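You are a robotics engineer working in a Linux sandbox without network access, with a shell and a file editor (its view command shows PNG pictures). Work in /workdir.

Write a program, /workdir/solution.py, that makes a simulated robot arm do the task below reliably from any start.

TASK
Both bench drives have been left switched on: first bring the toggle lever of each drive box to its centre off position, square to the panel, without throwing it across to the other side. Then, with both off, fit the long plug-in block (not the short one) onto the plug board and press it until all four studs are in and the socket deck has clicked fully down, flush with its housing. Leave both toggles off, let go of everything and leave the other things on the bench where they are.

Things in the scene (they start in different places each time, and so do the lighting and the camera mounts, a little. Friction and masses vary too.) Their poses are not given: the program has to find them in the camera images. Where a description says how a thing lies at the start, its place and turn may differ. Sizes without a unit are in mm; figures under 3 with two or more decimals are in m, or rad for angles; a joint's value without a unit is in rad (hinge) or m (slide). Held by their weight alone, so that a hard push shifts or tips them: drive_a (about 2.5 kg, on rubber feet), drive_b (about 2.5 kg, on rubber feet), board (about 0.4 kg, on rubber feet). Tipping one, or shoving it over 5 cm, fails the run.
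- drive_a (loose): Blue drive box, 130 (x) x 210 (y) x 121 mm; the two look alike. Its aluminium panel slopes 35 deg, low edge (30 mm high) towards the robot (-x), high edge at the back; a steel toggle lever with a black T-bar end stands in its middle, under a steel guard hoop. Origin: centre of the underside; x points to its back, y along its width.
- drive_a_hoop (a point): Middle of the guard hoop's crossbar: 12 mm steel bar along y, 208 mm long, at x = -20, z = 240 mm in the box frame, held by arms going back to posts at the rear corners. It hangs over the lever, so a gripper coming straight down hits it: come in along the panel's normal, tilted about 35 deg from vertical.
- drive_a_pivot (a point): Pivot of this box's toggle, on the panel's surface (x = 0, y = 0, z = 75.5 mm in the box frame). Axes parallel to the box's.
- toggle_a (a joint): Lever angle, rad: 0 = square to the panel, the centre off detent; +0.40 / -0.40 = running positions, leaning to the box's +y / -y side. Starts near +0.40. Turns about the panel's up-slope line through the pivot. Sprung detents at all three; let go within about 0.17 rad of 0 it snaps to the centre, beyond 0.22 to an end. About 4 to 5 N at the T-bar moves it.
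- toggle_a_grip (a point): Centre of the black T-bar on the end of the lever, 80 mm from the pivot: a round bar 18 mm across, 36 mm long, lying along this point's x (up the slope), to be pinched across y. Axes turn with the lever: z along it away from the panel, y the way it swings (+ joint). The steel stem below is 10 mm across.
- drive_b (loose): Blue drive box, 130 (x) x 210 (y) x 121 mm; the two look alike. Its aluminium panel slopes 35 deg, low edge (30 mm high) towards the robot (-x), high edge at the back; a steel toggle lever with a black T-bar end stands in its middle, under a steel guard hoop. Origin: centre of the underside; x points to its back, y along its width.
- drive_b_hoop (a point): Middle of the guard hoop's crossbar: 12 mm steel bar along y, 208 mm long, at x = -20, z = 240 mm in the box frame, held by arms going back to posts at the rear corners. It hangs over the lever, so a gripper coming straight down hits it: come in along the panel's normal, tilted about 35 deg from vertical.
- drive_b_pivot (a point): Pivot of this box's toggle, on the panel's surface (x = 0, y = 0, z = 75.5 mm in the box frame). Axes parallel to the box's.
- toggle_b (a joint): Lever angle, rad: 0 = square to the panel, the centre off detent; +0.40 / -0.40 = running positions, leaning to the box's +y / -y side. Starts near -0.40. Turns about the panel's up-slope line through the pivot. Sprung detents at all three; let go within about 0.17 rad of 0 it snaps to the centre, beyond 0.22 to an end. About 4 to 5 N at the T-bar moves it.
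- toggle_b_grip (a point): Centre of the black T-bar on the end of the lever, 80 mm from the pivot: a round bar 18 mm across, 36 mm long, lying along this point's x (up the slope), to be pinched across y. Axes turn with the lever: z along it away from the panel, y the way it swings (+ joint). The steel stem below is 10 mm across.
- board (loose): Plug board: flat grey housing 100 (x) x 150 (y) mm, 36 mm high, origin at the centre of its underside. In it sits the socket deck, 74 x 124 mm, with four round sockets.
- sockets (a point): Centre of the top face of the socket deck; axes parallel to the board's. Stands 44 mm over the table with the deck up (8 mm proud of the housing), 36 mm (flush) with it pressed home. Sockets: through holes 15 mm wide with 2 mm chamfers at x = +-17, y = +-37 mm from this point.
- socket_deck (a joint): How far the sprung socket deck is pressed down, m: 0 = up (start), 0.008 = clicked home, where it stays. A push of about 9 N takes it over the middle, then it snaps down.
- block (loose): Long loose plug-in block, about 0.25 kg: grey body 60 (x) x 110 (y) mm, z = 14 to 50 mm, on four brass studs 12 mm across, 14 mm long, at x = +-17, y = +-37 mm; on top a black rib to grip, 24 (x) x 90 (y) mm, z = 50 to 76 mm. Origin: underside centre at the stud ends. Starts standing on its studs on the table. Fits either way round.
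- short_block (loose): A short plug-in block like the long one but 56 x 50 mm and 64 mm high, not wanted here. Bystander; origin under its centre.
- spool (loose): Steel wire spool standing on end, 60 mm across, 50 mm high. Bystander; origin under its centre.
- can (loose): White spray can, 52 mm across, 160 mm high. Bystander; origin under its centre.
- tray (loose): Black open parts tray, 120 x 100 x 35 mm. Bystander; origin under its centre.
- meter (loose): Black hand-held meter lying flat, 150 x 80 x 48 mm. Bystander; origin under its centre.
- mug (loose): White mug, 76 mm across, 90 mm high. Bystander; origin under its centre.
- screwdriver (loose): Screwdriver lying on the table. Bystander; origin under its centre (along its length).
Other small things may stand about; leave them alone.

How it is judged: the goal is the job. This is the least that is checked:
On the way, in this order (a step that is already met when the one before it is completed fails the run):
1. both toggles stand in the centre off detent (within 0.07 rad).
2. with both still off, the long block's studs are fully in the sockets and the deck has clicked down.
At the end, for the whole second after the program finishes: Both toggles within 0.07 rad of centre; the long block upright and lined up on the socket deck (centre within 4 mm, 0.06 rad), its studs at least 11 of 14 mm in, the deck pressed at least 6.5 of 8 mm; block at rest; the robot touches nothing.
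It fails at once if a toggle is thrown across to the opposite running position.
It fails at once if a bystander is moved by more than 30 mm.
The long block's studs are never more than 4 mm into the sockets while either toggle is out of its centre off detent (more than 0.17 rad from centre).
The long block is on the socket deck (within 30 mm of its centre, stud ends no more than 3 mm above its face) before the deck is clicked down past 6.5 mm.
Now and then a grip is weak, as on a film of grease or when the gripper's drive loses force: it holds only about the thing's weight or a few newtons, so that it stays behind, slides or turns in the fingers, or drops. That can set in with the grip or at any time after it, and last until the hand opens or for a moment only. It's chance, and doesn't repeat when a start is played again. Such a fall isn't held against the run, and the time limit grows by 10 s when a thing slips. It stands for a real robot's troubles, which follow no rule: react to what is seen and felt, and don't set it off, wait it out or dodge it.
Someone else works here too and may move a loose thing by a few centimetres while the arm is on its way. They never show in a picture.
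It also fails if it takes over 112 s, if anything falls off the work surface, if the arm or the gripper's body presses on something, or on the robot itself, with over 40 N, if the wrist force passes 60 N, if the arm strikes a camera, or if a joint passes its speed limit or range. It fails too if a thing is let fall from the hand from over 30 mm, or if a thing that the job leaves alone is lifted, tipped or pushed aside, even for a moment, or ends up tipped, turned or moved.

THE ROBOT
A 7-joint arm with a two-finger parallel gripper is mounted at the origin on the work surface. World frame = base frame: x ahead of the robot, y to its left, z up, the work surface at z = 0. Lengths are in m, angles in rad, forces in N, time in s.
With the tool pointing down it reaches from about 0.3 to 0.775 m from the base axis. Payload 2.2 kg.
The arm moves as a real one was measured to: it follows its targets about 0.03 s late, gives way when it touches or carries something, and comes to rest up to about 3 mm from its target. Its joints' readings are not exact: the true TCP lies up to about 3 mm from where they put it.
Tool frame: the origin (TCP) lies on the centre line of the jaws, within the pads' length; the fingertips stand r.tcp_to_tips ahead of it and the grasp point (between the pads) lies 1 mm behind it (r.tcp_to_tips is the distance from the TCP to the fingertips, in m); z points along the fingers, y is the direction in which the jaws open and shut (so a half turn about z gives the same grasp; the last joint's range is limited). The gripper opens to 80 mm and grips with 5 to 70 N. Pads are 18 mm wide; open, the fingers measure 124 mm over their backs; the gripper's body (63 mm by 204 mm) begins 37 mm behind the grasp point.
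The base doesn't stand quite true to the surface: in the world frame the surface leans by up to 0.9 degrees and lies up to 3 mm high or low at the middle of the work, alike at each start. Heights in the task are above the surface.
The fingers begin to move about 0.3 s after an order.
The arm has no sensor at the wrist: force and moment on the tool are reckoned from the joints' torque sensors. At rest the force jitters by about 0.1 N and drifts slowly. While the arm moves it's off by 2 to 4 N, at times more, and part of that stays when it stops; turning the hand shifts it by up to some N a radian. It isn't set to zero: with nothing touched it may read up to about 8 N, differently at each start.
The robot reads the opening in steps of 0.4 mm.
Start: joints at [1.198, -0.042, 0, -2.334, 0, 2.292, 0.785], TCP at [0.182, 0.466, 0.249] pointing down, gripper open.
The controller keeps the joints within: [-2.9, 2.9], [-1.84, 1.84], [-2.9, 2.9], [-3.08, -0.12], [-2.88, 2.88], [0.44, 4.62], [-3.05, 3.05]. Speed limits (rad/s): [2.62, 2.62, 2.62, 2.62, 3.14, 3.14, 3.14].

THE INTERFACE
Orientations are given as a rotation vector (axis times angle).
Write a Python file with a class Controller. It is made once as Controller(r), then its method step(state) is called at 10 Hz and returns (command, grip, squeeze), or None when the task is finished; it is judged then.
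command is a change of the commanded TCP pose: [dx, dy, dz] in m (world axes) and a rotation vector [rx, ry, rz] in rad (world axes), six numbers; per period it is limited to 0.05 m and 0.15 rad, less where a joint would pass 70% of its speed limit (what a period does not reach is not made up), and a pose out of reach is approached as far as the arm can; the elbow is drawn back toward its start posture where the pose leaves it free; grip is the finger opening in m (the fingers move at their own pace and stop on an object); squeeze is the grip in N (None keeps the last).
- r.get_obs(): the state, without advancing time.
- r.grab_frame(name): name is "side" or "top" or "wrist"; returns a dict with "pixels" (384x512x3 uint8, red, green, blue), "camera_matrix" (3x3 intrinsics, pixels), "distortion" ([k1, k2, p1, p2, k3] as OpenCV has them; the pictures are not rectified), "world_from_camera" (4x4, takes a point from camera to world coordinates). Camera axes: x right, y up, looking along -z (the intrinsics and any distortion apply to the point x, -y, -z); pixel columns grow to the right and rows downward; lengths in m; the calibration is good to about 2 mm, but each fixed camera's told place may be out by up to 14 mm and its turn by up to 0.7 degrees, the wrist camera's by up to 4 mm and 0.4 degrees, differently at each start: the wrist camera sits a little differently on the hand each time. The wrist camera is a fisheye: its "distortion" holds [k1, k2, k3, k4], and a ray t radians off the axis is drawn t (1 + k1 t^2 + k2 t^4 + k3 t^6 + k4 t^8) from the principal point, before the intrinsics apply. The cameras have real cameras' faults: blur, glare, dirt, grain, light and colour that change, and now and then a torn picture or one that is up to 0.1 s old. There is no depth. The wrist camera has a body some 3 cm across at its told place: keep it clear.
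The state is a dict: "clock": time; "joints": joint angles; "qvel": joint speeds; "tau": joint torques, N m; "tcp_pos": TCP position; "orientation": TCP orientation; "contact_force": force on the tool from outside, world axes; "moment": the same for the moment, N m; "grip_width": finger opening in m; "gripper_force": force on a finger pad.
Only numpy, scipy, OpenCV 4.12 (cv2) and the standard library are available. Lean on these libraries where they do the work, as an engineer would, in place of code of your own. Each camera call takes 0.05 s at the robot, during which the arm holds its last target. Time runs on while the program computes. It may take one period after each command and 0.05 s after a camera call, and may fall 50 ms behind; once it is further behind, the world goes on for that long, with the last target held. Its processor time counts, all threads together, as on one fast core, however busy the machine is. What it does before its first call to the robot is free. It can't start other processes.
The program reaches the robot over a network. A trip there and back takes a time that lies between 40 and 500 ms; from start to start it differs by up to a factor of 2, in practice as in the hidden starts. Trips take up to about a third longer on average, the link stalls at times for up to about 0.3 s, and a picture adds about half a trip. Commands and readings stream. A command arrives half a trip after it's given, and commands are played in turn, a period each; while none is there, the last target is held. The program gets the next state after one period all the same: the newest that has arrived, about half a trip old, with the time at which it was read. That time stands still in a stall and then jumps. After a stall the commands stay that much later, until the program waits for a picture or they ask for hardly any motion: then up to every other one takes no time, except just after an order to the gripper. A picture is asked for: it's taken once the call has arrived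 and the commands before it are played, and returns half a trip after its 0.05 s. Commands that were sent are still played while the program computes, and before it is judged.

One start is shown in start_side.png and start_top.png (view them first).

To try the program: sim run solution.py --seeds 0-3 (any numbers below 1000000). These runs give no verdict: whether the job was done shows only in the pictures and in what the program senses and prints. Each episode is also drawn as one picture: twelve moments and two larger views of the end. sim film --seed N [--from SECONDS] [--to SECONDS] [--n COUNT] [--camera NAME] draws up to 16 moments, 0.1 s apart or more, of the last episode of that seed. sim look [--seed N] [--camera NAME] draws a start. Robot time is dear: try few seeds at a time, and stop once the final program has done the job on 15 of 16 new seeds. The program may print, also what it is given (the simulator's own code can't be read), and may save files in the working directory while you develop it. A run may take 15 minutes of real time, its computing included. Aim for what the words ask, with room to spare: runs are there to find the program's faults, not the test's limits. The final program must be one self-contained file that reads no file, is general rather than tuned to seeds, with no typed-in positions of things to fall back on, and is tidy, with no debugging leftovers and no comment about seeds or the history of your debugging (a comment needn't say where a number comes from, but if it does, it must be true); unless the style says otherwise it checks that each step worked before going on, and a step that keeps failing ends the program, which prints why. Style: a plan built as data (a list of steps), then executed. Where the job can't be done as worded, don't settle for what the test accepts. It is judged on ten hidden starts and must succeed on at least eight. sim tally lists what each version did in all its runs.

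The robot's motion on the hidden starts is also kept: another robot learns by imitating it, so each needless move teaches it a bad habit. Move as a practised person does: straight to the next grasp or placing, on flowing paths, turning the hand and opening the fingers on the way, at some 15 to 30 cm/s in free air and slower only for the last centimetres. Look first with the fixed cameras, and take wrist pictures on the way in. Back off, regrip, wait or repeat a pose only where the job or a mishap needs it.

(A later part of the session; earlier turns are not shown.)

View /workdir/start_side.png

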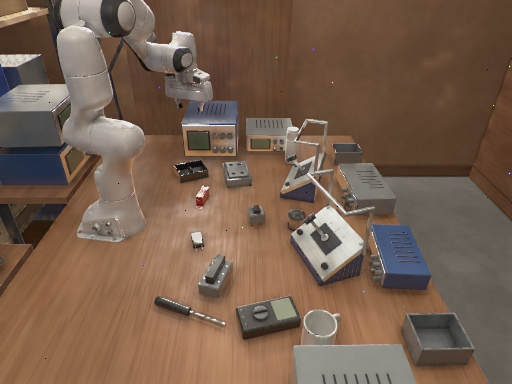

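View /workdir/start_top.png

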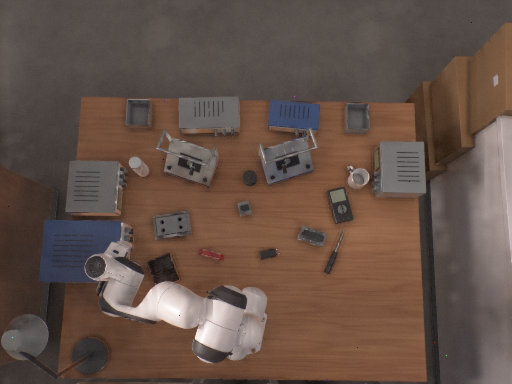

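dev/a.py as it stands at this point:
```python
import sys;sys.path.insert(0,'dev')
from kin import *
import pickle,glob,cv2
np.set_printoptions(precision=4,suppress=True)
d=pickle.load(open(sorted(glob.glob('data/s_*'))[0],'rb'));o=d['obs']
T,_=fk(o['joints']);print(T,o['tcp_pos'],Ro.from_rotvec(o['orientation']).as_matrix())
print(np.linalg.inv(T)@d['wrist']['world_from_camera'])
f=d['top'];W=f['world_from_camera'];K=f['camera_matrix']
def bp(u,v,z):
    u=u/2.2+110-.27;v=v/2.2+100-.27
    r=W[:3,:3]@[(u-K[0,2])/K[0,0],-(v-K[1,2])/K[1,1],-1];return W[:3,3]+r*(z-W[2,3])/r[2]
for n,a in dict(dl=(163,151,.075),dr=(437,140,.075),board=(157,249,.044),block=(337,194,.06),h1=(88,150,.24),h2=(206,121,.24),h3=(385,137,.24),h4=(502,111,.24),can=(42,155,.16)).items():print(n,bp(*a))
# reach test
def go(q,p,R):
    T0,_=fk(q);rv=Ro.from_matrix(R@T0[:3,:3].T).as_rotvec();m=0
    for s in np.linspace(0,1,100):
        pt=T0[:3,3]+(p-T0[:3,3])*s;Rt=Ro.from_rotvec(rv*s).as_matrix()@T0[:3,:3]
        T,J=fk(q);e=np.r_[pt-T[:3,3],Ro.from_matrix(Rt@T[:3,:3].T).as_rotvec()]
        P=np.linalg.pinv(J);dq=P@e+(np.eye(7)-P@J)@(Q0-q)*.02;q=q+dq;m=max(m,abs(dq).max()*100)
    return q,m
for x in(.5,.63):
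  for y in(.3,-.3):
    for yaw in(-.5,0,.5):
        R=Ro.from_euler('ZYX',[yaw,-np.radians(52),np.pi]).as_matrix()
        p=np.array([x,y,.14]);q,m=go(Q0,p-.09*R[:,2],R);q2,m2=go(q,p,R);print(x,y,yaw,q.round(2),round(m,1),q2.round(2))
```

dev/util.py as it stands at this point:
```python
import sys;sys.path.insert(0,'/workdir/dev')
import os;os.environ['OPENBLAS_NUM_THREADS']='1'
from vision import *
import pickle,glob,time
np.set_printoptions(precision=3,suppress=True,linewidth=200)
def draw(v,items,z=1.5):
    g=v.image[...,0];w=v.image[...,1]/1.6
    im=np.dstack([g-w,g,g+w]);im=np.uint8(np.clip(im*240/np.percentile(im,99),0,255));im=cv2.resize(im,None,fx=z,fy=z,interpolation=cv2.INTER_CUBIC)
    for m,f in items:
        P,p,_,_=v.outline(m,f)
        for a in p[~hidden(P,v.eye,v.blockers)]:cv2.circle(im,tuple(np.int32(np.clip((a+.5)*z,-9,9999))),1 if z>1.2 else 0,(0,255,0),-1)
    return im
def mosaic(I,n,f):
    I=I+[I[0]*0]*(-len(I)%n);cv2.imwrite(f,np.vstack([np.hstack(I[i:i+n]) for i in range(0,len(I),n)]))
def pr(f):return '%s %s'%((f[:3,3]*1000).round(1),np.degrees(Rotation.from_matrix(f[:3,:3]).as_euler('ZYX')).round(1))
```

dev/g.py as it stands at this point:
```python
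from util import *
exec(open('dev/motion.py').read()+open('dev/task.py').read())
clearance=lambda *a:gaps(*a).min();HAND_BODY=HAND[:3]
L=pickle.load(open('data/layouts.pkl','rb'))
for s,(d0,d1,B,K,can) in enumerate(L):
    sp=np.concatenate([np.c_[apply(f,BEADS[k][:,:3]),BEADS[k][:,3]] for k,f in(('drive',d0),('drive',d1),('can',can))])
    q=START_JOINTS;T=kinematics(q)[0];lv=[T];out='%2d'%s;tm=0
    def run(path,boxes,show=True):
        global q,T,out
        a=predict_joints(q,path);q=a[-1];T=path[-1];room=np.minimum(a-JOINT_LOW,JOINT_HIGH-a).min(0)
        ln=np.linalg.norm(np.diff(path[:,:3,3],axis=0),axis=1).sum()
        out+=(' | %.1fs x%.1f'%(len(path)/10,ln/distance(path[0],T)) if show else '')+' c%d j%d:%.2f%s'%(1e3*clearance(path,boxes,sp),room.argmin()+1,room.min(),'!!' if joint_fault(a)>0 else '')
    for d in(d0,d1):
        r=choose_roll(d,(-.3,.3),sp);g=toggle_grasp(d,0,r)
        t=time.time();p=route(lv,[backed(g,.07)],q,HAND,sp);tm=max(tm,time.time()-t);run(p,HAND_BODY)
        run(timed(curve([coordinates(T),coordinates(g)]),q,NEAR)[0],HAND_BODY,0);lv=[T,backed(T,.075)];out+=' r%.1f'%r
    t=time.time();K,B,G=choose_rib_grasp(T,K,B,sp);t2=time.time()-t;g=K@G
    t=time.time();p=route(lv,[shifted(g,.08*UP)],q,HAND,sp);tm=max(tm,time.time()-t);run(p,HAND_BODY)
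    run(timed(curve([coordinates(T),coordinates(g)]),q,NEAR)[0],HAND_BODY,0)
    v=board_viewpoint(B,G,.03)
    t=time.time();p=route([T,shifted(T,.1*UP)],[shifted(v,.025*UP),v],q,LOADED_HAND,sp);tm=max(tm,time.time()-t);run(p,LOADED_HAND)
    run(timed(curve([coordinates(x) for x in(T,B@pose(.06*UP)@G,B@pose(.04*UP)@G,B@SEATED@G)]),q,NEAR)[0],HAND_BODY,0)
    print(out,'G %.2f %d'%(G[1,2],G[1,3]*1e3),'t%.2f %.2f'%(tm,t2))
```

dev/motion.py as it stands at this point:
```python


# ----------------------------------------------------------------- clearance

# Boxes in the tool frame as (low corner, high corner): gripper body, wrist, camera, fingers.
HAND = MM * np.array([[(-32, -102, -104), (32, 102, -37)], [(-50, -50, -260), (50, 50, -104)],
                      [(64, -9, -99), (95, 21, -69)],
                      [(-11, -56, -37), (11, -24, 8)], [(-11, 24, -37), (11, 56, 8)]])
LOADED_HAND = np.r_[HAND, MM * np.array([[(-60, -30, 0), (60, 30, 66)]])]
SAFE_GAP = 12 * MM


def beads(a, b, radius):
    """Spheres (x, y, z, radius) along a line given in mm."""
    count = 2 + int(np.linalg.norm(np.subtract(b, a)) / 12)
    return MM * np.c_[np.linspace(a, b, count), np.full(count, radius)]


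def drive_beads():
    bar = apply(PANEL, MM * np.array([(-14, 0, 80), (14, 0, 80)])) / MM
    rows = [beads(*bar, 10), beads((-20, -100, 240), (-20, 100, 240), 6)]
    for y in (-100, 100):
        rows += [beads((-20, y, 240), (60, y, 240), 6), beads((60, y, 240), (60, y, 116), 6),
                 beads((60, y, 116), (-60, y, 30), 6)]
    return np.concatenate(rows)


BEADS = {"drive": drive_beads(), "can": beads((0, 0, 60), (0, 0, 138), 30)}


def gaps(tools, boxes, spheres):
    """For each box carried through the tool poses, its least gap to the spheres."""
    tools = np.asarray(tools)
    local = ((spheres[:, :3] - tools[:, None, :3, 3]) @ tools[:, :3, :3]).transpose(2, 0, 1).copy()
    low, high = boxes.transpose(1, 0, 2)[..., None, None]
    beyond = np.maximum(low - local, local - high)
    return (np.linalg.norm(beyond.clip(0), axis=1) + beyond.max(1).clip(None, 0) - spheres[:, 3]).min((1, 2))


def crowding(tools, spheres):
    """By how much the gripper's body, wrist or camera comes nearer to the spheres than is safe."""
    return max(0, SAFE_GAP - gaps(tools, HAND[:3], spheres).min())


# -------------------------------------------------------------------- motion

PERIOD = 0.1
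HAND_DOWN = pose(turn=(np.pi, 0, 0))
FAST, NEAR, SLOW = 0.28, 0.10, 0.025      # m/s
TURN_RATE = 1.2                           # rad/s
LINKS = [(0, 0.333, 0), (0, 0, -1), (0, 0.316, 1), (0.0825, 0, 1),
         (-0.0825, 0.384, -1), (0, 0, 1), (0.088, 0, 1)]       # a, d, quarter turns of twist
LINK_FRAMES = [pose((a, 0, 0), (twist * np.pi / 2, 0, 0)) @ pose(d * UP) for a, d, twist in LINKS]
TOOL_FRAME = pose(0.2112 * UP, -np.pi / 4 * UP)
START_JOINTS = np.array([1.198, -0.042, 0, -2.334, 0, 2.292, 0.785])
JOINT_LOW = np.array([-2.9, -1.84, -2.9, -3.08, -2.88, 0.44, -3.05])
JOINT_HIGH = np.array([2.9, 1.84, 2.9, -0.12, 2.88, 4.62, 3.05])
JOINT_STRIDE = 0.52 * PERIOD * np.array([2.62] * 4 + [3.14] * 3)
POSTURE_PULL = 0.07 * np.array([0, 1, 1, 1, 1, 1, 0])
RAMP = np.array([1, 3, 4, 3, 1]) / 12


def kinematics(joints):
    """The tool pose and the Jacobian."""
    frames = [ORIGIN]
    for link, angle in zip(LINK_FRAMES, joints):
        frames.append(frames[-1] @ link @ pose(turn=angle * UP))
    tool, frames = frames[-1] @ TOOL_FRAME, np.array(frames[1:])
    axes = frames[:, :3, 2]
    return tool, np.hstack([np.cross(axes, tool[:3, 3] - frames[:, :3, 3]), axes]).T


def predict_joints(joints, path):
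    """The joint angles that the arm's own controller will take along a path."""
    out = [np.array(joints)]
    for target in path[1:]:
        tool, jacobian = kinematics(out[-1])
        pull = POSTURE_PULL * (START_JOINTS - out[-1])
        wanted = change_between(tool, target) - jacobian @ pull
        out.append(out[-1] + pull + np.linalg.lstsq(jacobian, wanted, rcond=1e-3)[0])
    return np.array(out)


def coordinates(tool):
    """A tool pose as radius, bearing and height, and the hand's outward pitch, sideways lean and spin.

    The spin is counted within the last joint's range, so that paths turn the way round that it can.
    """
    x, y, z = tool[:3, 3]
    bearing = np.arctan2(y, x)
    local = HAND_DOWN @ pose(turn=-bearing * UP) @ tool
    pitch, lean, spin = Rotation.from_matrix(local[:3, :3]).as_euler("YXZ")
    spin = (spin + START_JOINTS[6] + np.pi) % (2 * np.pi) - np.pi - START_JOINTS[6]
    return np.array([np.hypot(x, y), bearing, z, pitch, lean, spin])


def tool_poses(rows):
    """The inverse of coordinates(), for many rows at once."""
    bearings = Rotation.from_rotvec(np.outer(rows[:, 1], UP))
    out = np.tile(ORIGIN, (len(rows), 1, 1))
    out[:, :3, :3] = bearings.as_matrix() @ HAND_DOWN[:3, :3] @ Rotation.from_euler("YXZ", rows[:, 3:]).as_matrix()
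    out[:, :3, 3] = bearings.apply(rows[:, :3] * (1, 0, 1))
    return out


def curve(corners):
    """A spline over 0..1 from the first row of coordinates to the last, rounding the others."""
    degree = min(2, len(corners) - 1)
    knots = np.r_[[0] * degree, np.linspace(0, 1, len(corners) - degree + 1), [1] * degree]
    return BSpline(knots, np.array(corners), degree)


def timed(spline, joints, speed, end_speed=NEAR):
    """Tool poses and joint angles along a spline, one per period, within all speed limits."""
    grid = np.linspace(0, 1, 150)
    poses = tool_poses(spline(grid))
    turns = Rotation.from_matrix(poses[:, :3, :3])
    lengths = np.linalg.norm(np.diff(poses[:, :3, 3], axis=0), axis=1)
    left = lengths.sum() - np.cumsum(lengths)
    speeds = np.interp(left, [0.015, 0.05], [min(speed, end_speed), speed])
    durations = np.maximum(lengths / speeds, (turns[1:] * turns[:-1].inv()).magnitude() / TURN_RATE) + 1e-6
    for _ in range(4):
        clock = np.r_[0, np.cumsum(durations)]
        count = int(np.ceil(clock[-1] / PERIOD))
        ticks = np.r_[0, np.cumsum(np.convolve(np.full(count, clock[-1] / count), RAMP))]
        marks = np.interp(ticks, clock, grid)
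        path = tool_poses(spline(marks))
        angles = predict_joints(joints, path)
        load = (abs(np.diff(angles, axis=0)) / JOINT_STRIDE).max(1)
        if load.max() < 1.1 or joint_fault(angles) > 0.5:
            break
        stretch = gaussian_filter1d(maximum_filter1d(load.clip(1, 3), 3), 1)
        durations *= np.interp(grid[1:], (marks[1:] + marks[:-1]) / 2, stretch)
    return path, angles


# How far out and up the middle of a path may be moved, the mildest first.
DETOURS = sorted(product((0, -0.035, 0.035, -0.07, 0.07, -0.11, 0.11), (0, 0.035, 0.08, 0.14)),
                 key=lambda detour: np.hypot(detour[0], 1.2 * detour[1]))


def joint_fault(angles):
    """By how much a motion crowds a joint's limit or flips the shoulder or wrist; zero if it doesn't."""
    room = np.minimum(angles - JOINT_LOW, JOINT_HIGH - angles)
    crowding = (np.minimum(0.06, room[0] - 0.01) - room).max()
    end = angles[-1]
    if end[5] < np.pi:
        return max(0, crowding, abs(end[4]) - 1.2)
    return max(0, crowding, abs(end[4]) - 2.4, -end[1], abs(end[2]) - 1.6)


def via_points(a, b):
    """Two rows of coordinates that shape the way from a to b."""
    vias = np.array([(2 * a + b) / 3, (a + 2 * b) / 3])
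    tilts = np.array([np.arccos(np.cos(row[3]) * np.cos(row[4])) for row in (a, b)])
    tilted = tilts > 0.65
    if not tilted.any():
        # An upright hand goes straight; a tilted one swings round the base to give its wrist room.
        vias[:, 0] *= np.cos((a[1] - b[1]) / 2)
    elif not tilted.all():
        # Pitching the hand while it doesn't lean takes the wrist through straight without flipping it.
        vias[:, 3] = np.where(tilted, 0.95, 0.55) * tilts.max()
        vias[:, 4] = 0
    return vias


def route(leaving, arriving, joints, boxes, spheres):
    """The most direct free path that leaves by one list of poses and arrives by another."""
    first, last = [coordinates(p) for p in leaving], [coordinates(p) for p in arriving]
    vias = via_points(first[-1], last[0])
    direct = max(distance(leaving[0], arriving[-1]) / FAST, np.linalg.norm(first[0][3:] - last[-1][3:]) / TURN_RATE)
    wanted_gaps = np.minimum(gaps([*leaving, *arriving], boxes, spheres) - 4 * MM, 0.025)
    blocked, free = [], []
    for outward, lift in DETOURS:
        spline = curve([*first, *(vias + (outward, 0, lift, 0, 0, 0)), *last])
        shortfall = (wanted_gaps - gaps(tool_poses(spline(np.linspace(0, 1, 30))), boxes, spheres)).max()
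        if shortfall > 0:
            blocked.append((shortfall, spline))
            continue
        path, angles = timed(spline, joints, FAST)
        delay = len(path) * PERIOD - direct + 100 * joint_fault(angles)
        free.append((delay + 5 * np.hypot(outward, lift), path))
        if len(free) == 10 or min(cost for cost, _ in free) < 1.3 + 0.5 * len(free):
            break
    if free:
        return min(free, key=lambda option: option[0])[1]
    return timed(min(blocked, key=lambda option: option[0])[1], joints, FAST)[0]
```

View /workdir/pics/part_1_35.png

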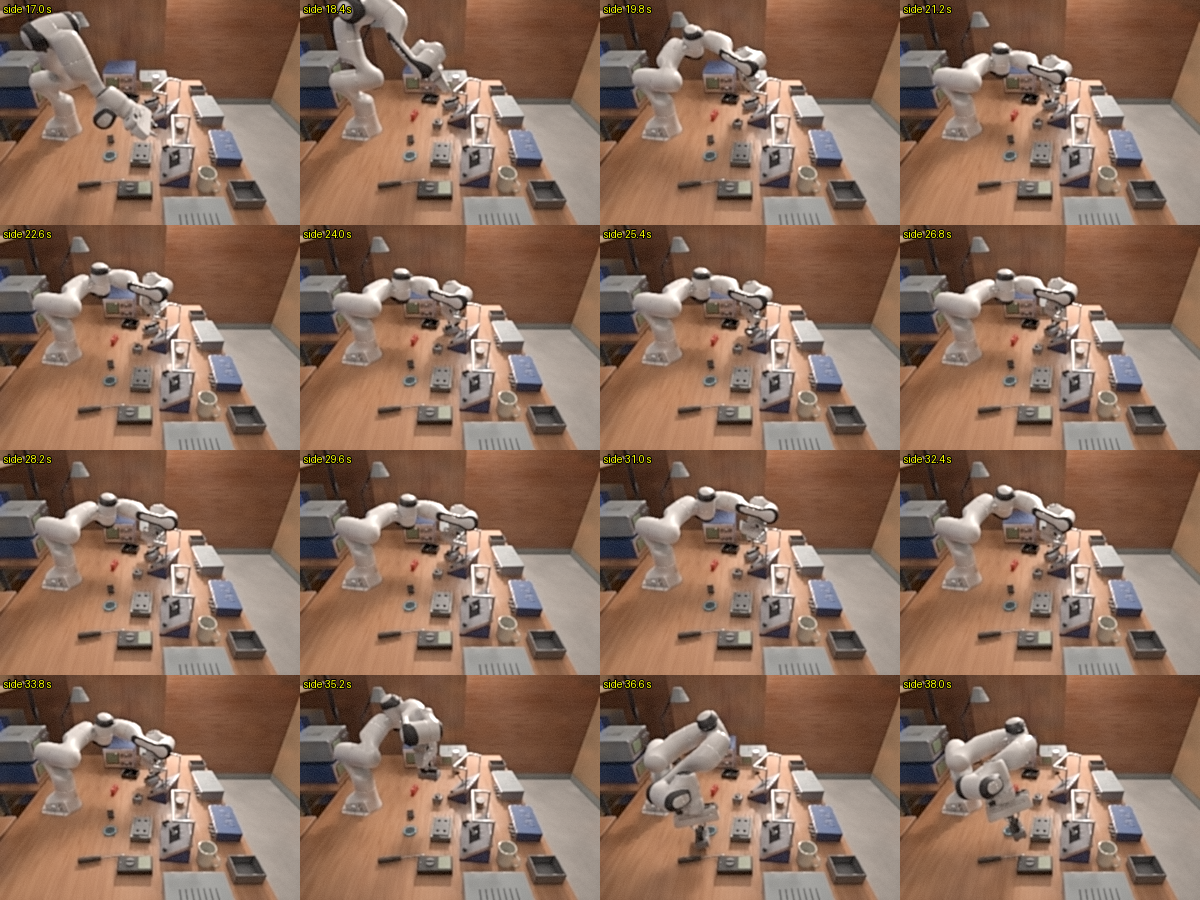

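```bash
cd /workdir; python3 - <<'E'
s=open('dev/motion.py').read()
a=s.index("def gaps");b=s.index("# ----",a)
s=s[:a]+'''def gaps(tools, boxes, spheres):
    """The gap between each box and the nearest sphere, for each of an array of tool poses."""
    tools, boxes, spheres = np.float32(tools), np.float32(boxes), np.float32(spheres)
    local = tools[..., :3, :3].swapaxes(-1, -2) @ (spheres[:, :3].T - tools[..., :3, 3:])
    out = []
    for low, high in boxes:
        x, y, z = (abs(local[..., i, :] - (low[i] + high[i]) / 2) - (high[i] - low[i]) / 2 for i in range(3))
        outside = np.sqrt(np.maximum(x, 0) ** 2 + np.maximum(y, 0) ** 2 + np.maximum(z, 0) ** 2)
        out.append((outside + np.minimum(np.maximum(np.maximum(x, y), z), 0) - spheres[:, 3]).min(-1))
    return np.stack(out, axis=-1)


def crowding(tools, spheres):
    """By how much the gripper's body, wrist or camera comes nearer to the spheres than is safe."""
    return max(0, SAFE_GAP - gaps(tools, HAND[:3], spheres).min())


'''+s[b:]
s=s.replace("/ 12)\n","/ 17)\n").replace("beads((60, y, 240), (60, y, 116), 6),\n                 beads((60, y, 116), (-60, y, 30), 6)]","beads((60, y, 220), (60, y, 116), 6),\n                 beads((45, y, 105), (-20, y, 60), 6)]")
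a=s.index("def kinematics");b=s.index("def coordinates")
s=s[:a]+'''def kinematics(joints):
    """Tool poses and Jacobians for rows of joint angles."""
    turns = np.tile(ORIGIN, (*joints.shape, 1, 1))
    turns[..., 0, 0] = turns[..., 1, 1] = np.cos(joints)
    turns[..., 1, 0], turns[..., 0, 1] = np.sin(joints), -np.sin(joints)
    frames = LINK_FRAMES @ turns
    for i in range(1, 7):
        frames[:, i] = frames[:, i - 1] @ frames[:, i]
    tools, axes = frames[:, -1] @ TOOL_FRAME, frames[..., :3, 2]
    arms = tools[:, None, :3, 3] - frames[..., :3, 3]
    return tools, np.concatenate([np.cross(axes, arms), axes], axis=2).swapaxes(1, 2)


def predict_joints(joints, paths, least_times=None):
    """The joint angles that the arm's own controller will take along each path, and each stride's time.

    A stride takes one period or, given least_times, as long beyond those as the joints need.
    """
    angles, times = [np.tile(joints, (len(paths), 1))], np.full((len(paths), paths.shape[1] - 1), PERIOD)
    for i in range(times.shape[1]):
        (tools, jacobians), targets = kinematics(angles[-1]), paths[:, i + 1]
        turns = Rotation.from_matrix(targets[:, :3, :3] @ tools[:, :3, :3].swapaxes(1, 2)).as_rotvec()
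        pull = POSTURE_PULL * (START_JOINTS - angles[-1])
        wanted = np.dstack([np.hstack([(targets - tools)[:, :3, 3], turns]), jacobians @ pull[..., None]])
        transposed = jacobians.swapaxes(1, 2)
        stride, barred = (transposed @ np.linalg.solve(jacobians @ transposed + 1e-6 * np.eye(6), wanted)).T
        if least_times is not None:
            times[:, i] = np.maximum(least_times[:, i], PERIOD * (abs(stride.T) / JOINT_STRIDE).max(1))
        angles.append(angles[-1] + stride.T + (pull - barred.T) * np.minimum(times[:, i, None] / PERIOD, 5))
    return np.stack(angles, axis=1), times


'''+s[b:]
s=s.replace("LINK_FRAMES = [pose((a, 0, 0), (twist * np.pi / 2, 0, 0)) @ pose(d * UP) for a, d, twist in LINKS]","LINK_FRAMES = np.array([pose((a, 0, 0), (twist * np.pi / 2, 0, 0)) @ pose(d * UP) for a, d, twist in LINKS])")
a=s.index("def tool_poses")
s=s[:a]+'''def tool_poses(rows):
    """The inverse of coordinates(), for an array of rows."""
    flat = rows.reshape(-1, 6)
    bearings = Rotation.from_rotvec(np.outer(flat[:, 1], UP)).as_matrix()
    pitch, lean, spin = (Rotation.from_rotvec(np.outer(flat[:, i], np.eye(3)[axis])).as_matrix()
                         for i, axis in ((3, 1), (4, 0), (5, 2)))
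    out = np.tile(ORIGIN, (len(flat), 1, 1))
    out[:, :3, :3] = bearings @ HAND_DOWN[:3, :3] @ pitch @ lean @ spin
    out[:, :3, 3] = bearings[:, :, 0] * flat[:, :1] + UP * flat[:, 2:3]
    return out.reshape(*rows.shape[:-1], 4, 4)


def curve(corners):
    """A spline over 0..1 from the first row of coordinates to the last, rounding the others."""
    degree = min(2, len(corners) - 1)
    knots = np.r_[[0] * degree, np.linspace(0, 1, len(corners) - degree + 1), [1] * degree]
    return BSpline(knots, np.array(corners), degree)


def strides(paths):
    """The length and the (small) angle between each pose of a path and the next."""
    steps = np.diff(paths, axis=-3)
    return np.linalg.norm(steps[..., :3, 3], axis=-1), np.linalg.norm(steps[..., :3, :3], axis=(-1, -2)) / np.sqrt(2)


def timed(spline, joints, speed, end_speed=NEAR):
    """Tool poses and joint angles along a spline, one per period, slowed to suit the joints."""
    grid = np.linspace(0, 1, 150)
    lengths, turns = strides(tool_poses(spline(grid)))
    speeds = np.interp(lengths.sum() - np.cumsum(lengths), [0.015, 0.05], [min(speed, end_speed), speed])
    durations = np.maximum(lengths / speeds, turns / TURN_RATE) + 1e-6
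    for _ in range(8):
        clock = np.r_[0, np.cumsum(durations)]
        count = int(np.ceil(clock[-1] / PERIOD))
        ticks = np.r_[0, np.cumsum(np.convolve(np.full(count, clock[-1] / count), RAMP))]
        marks = np.interp(ticks, clock, grid)
        path = tool_poses(spline(marks))
        (angles,), _ = predict_joints(joints, path[None])
        load = (abs(np.diff(angles, axis=0)) / JOINT_STRIDE).max(1)
        if load.max() < 1.1:
            break
        stretch = gaussian_filter1d(maximum_filter1d(load.clip(1, 2), 3), 1)
        durations *= np.interp(grid[1:], (marks[1:] + marks[:-1]) / 2, stretch)
    return path, angles


def joint_room(angles):
    return np.minimum(angles - JOINT_LOW, JOINT_HIGH - angles)


def awkwardness(angles):
    """By how much motions crowd a joint's limit or leave the shoulder or wrist flipped over."""
    room, end = joint_room(angles), angles[..., -1, :]
    cramped = (np.minimum(0.12, room[..., :1, :] - 0.01) - room).max((-1, -2))
    wrist = abs(end[..., 4]) - np.where(end[..., 5] > np.pi, 2.4, 1.2)
    return cramped.clip(0) + wrist.clip(0) + (abs(end[..., 2]) - 1.4).clip(0)


def via_points(a, b):
    """Two rows of coordinates that shape the usual way from a to b."""
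    vias = np.array([(2 * a + b) / 3, (a + 2 * b) / 3])
    tilts = np.array([np.arccos(np.cos(row[3]) * np.cos(row[4])) for row in (a, b)])
    tilted = tilts > 0.65
    if not tilted.any():
        # An upright hand goes straight; a tilted one swings round the base to give its wrist room.
        vias[:, 0] *= np.cos((a[1] - b[1]) / 2)
    elif tilted.all():
        vias[:, 3] = np.arccos(np.clip(np.cos(tilts.max()) / np.cos(vias[:, 4]), -1, 1))
    else:
        # Pitching the hand while it doesn't lean takes the wrist through straight without flipping it.
        vias[:, 3] = np.where(tilted, 0.95, 0.55) * tilts.max()
        vias[:, 4] = 0
    return vias


# Trial changes to the via points: none, or one coordinate of either or both of them, by a small or a large amount.
VIA_CHANGES = np.array([np.zeros((2, 6))] + [
    size * np.outer(which, step) for which, step, size in
    product(((1, 0), (0, 1), (1, 1)), np.diag([0.025, 0.06, 0.02, 0.13, 0.12, 0.2]), (-2.7, -1, 1, 2.7))])


def route(leaving, arriving, joints, boxes, spheres):
    """A short, free path that leaves by one list of poses and arrives by another, or None.

    The usual way is taken if it is good; otherwise its via points are improved step by step.
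    """
    head, tail = [coordinates(p) for p in leaving], [coordinates(p) for p in arriving]
    ends, usual = np.array([*leaving, *arriving]), via_points(head[-1], tail[0])
    end_gaps = gaps(ends, boxes, spheres).min(0)
    lowest = np.minimum(usual[:, 2], 0.16)
    widest = abs(ends[:, 1, 3]).max() + 0.03

    def assess(options):
        corners = [np.tile(row, (len(options), 1)) for row in (*head, *tail)]
        corners[len(head):len(head)] = options.swapaxes(0, 1)
        paths = tool_poses(curve(corners)(np.linspace(0, 1, 32)).swapaxes(0, 1))
        lengths, turns = strides(paths)
        least_times = np.maximum(lengths / FAST, turns / TURN_RATE)
        angles, times = predict_joints(joints, paths, least_times)
        shortfall = (np.minimum(end_gaps - 3 * MM, 0.025) - gaps(paths, boxes, spheres)).clip(0).max(2)
        faults = (100 * shortfall.max(1) + 20 * shortfall.sum(1) + 20 * awkwardness(angles)
                  + 50 * (abs(paths[..., 1, 3]).max(1) - widest).clip(0))
        costs = faults + times.sum(1) + 4 * lengths.sum(1) + 0.5 * turns.sum(1)
        return costs, faults + 0.2 * (times - least_times).sum(1)

    found = []
    for outward, lift in ((0, 0), (-0.08, -0.03), (0.08, 0.15), (-0.12, 0.05)):
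        vias = usual + (outward, 0, lift, 0, 0, 0)
        for changes in [VIA_CHANGES[:1]] + [VIA_CHANGES] * 8:
            options = vias + changes
            options[..., 2] = np.maximum(options[..., 2], lowest)
            options[..., 3:5] = options[..., 3:5].clip((-0.5, -0.7), (1.05, 0.7))
            costs, flaws = assess(options)
            best = costs.argmin()
            vias = options[best]
            if flaws[best] < 0.25 or (len(costs) > 1 and costs[best] > costs[0] - 0.1):
                break
        path, angles = timed(curve([*head, *vias, *tail]), joints, FAST)
        possible = joint_room(angles[1:]).min() > 0.02 and (abs(np.diff(angles, axis=0)) < 1.35 * JOINT_STRIDE).all()
        if possible and (gaps(path, boxes, spheres) > np.minimum(end_gaps - 6 * MM, 8 * MM)).all():
            if not awkwardness(angles) > 0.05:
                return path
            found.append((awkwardness(angles), path))
    return min(found, key=first)[1] if found else None
'''
open('dev/motion.py','w').write(s)
E
cat > dev/g.py <<'E'
from util import *
exec(open('dev/motion.py').read()+open('dev/task.py').read())
from multiprocessing import Pool
L=pickle.load(open('data/layouts.pkl','rb'))
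VL=np.array([2.62]*4+[3.14]*3)*.07
def real(q,path,k):
    # controller with a different pull, speed cap and lost motion
    Q=[q];dev=0
    for a,b in zip(path,path[1:]):
        tg=nudged(kinematics(q[None])[0][0],change_between(a,b));q1=q.copy()
        for it in range(3):
            (T,),(J,)=kinematics(q1[None]);P=np.linalg.pinv(J);q1+=P@change_between(T,tg)+(it==0)*k*(np.eye(7)-P@J)@(POSTURE_PULL*(START_JOINTS-q))
        q=q+(q1-q)/max(1,(abs(q1-q)/VL).max());Q.append(q)
    return np.array(Q),distance(kinematics(q[None])[0][0],path[-1])
def one(s):
    rng=np.random.default_rng(s);j=lambda f,a:nudged(f,np.r_[rng.normal(0,a,2),0,0,0,rng.normal(0,a*3)]) if s>=48 else f
    d0,d1,B,K,can=[shifted(j(f,.012),(-.01,0,0)) for f in L[s%48]];k=rng.uniform(.85,1.15)
    sp=np.concatenate([np.c_[apply(f,BEADS[n][:,:3]),BEADS[n][:,3]] for n,f in(('drive',d0),('drive',d1),('can',can))])
    q=START_JOINTS;T=kinematics(q[None])[0][0];lv=[];out='%3d(%2d)'%(s,s%48);bad=False;ts=[];du=[]
    def run(path,boxes,t=None):
        nonlocal q,T,out,bad
        if path is None:raise StopIteration
        a,dev=real(q,path,k);q=a[-1];T=kinematics(q[None])[0][0];room=joint_room(a).min(0);c=gaps(path,boxes,sp).min(0)
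        if t:out+=' | %.1fs x%.1f t%.1f'%(len(path)/10,strides(path)[0].sum()/distance(path[0],T),t);ts.append(t);du.append(len(path)/10)
        out+=' c%d/%d j%d:%.2f%s%s'%(1e3*c.min(),c.argmin(),room.argmin()+1,room.min(),'!!' if awkwardness(a)>.05 else '',' DEV%d'%(dev*1e3) if dev>.004 else '')
        bad|=awkwardness(a)>.05 or dev>.004 or c.min()<0 or len(path)>55 or (t or 0)>1.5
    def rt(lv,ar,b):
        t=time.process_time();p=route([T,*lv],ar,q,b,sp);run(p,b if b is LOADED_HAND else HAND[:3],time.process_time()-t)
    mv=lambda *P:run(timed(curve([coordinates(x) for x in(T,*P)]),q,.06)[0],HAND[:3])
    try:
        for d in(d0,d1):
            r=choose_roll(d,(0,rng.choice([-.3,.3])),sp);g=toggle_grasp(d,0,r)
            rt(lv,[backed(g,.075)],HAND);mv(g);q=real(q,[T]*20,k)[0][-1];lv=[backed(T,.075)]
        K,B,G=choose_rib_grasp(T,K,B,sp);g=K@G
        rt(lv,[shifted(g,.08*UP)],HAND);mv(g);v=board_viewpoint(B,G,.03)
        rt([shifted(T,.1*UP)],[shifted(v,.025*UP),v],LOADED_HAND);mv(B@pose(.07*UP)@G,B@pose(.05*UP)@G,B@SEATED@G)
    except StopIteration:out+=' NONE';bad=True
    return bad,out,ts,du
if __name__=='__main__':
    R=Pool(4).map(one,range(int(sys.argv[1])))
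    for r in R:
        if r[0]:print(r[1])
    print(sum(r[0] for r in R),np.percentile(sum((r[2] for r in R),[]),[50,75,90,99]),np.percentile(sum((r[3] for r in R),[]),[50,90,99]))
E
time python3 dev/g.py 192
```

```text
  4( 4) | 3.4s x1.0 t0.1 c91/0 j4:0.45 c22/2 j4:0.63 | 2.5s x1.1 t0.0 c22/2 j4:0.54 c22/2 j4:0.64 | 3.5s x1.1 t0.1 c-6/0 j4:0.50 c-2/0 j2:1.15 | 3.2s x1.1 t0.1 c1/0 j4:0.81 c8/0 j4:0.94
 22(22) | 2.3s x1.1 t0.0 c91/0 j4:0.43 DEV30 c22/2 j4:0.50 | 2.3s x1.1 t0.0 c22/2 j4:0.50 c22/2 j4:0.68 | 3.1s x1.1 t0.1 c22/2 j4:0.36 c69/0 j4:0.51 | 3.5s x1.2 t0.0 c57/0 j4:0.41 c44/0 j4:0.55
 29(29) | 3.0s x1.0 t0.0 c66/0 j4:0.25 c22/2 j4:0.26 | 2.0s x1.1 t0.0 c22/2 j4:0.30 c22/2 j4:0.62 | 2.9s x1.1 t0.2 c18/2 j4:0.37 DEV10 c60/0 j4:0.66 | 2.9s x1.1 t0.1 c27/2 j4:0.32 c87/0 j4:0.61
 52( 4) | 3.4s x1.0 t0.1 c91/0 j4:0.44 c22/2 j4:0.61 | 2.5s x1.1 t0.0 c22/2 j4:0.52 c22/2 j4:0.66 | 3.4s x1.1 t0.2 c-13/0 j4:0.54 c-11/0 j2:1.14 | 3.3s x1.2 t0.1 c-1/0 j4:0.71 c12/0 j4:0.93
 87(39) | 4.8s x1.0 t0.1 c91/0 j4:0.41 c22/2 j6:0.60 | 2.7s x1.1 t0.1 c22/2 j4:0.27 c22/2 j4:0.53 | 5.6s x1.1 t0.2 c22/2 j4:0.16 c50/0 j4:0.65 | 2.3s x1.2 t0.1 c28/0 j4:0.34 c49/0 j4:0.44
 91(43) | 3.1s x1.0 t0.0 c91/0 j4:0.52 c22/2 j4:0.90 | 2.4s x1.1 t0.0 c22/2 j4:0.21 c22/2 j4:0.21 | 2.7s x1.1 t0.0 c22/2 j4:0.14 c102/2 j4:0.36 | 2.9s x1.1 t0.0 c27/0 j4:0.33 c-1/0 j4:0.90
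100( 4) | 3.7s x1.0 t0.1 c91/0 j4:0.43 c22/2 j4:0.58 | 2.5s x1.1 t0.0 c22/2 j4:0.53 c22/2 j4:0.73 | 4.0s x1.1 t0.2 c-16/0 j4:0.42 c-15/0 j2:1.08 | 3.0s x1.1 t0.1 c-17/0 j4:0.67 c9/0 j4:0.69
118(22) | 2.3s x1.1 t0.0 c91/0 j4:0.42 DEV40 c22/2 j4:0.49 | 2.3s x1.1 t0.0 c22/2 j4:0.47 c22/2 j4:0.59 | 3.4s x1.1 t0.0 c22/2 j4:0.31 c60/0 j4:0.48 | 3.4s x1.2 t0.0 c45/0 j4:0.40 c27/0 j4:0.53
166(22) | 2.3s x1.1 t0.0 c91/0 j4:0.42 DEV42 c22/2 j4:0.47 | 2.3s x1.1 t0.0 c22/2 j4:0.48 c22/2 j4:0.63 | 2.9s x1.1 t0.0 c22/2 j4:0.38 c56/0 j4:0.56 | 3.5s x1.2 t0.0 c55/0 j4:0.41 c45/0 j4:0.53
190(46) | 3.1s x1.0 t0.0 c69/2 j4:0.44 c0/0 j4:0.61 | 3.1s x1.1 t0.0 c0/0 j4:0.60 c22/2 j4:0.66 | 2.5s x1.1 t0.0 c22/2 j4:0.44 c106/2 j4:0.58 | 2.7s x1.3 t0.0 c116/2 j4:0.33 c125/0 j4:0.33
10 [0.043 0.073 0.116 0.251] [2.8 3.5 4.5]

real	0m35.788s
user	2m13.002s
sys	0m2.193s
```

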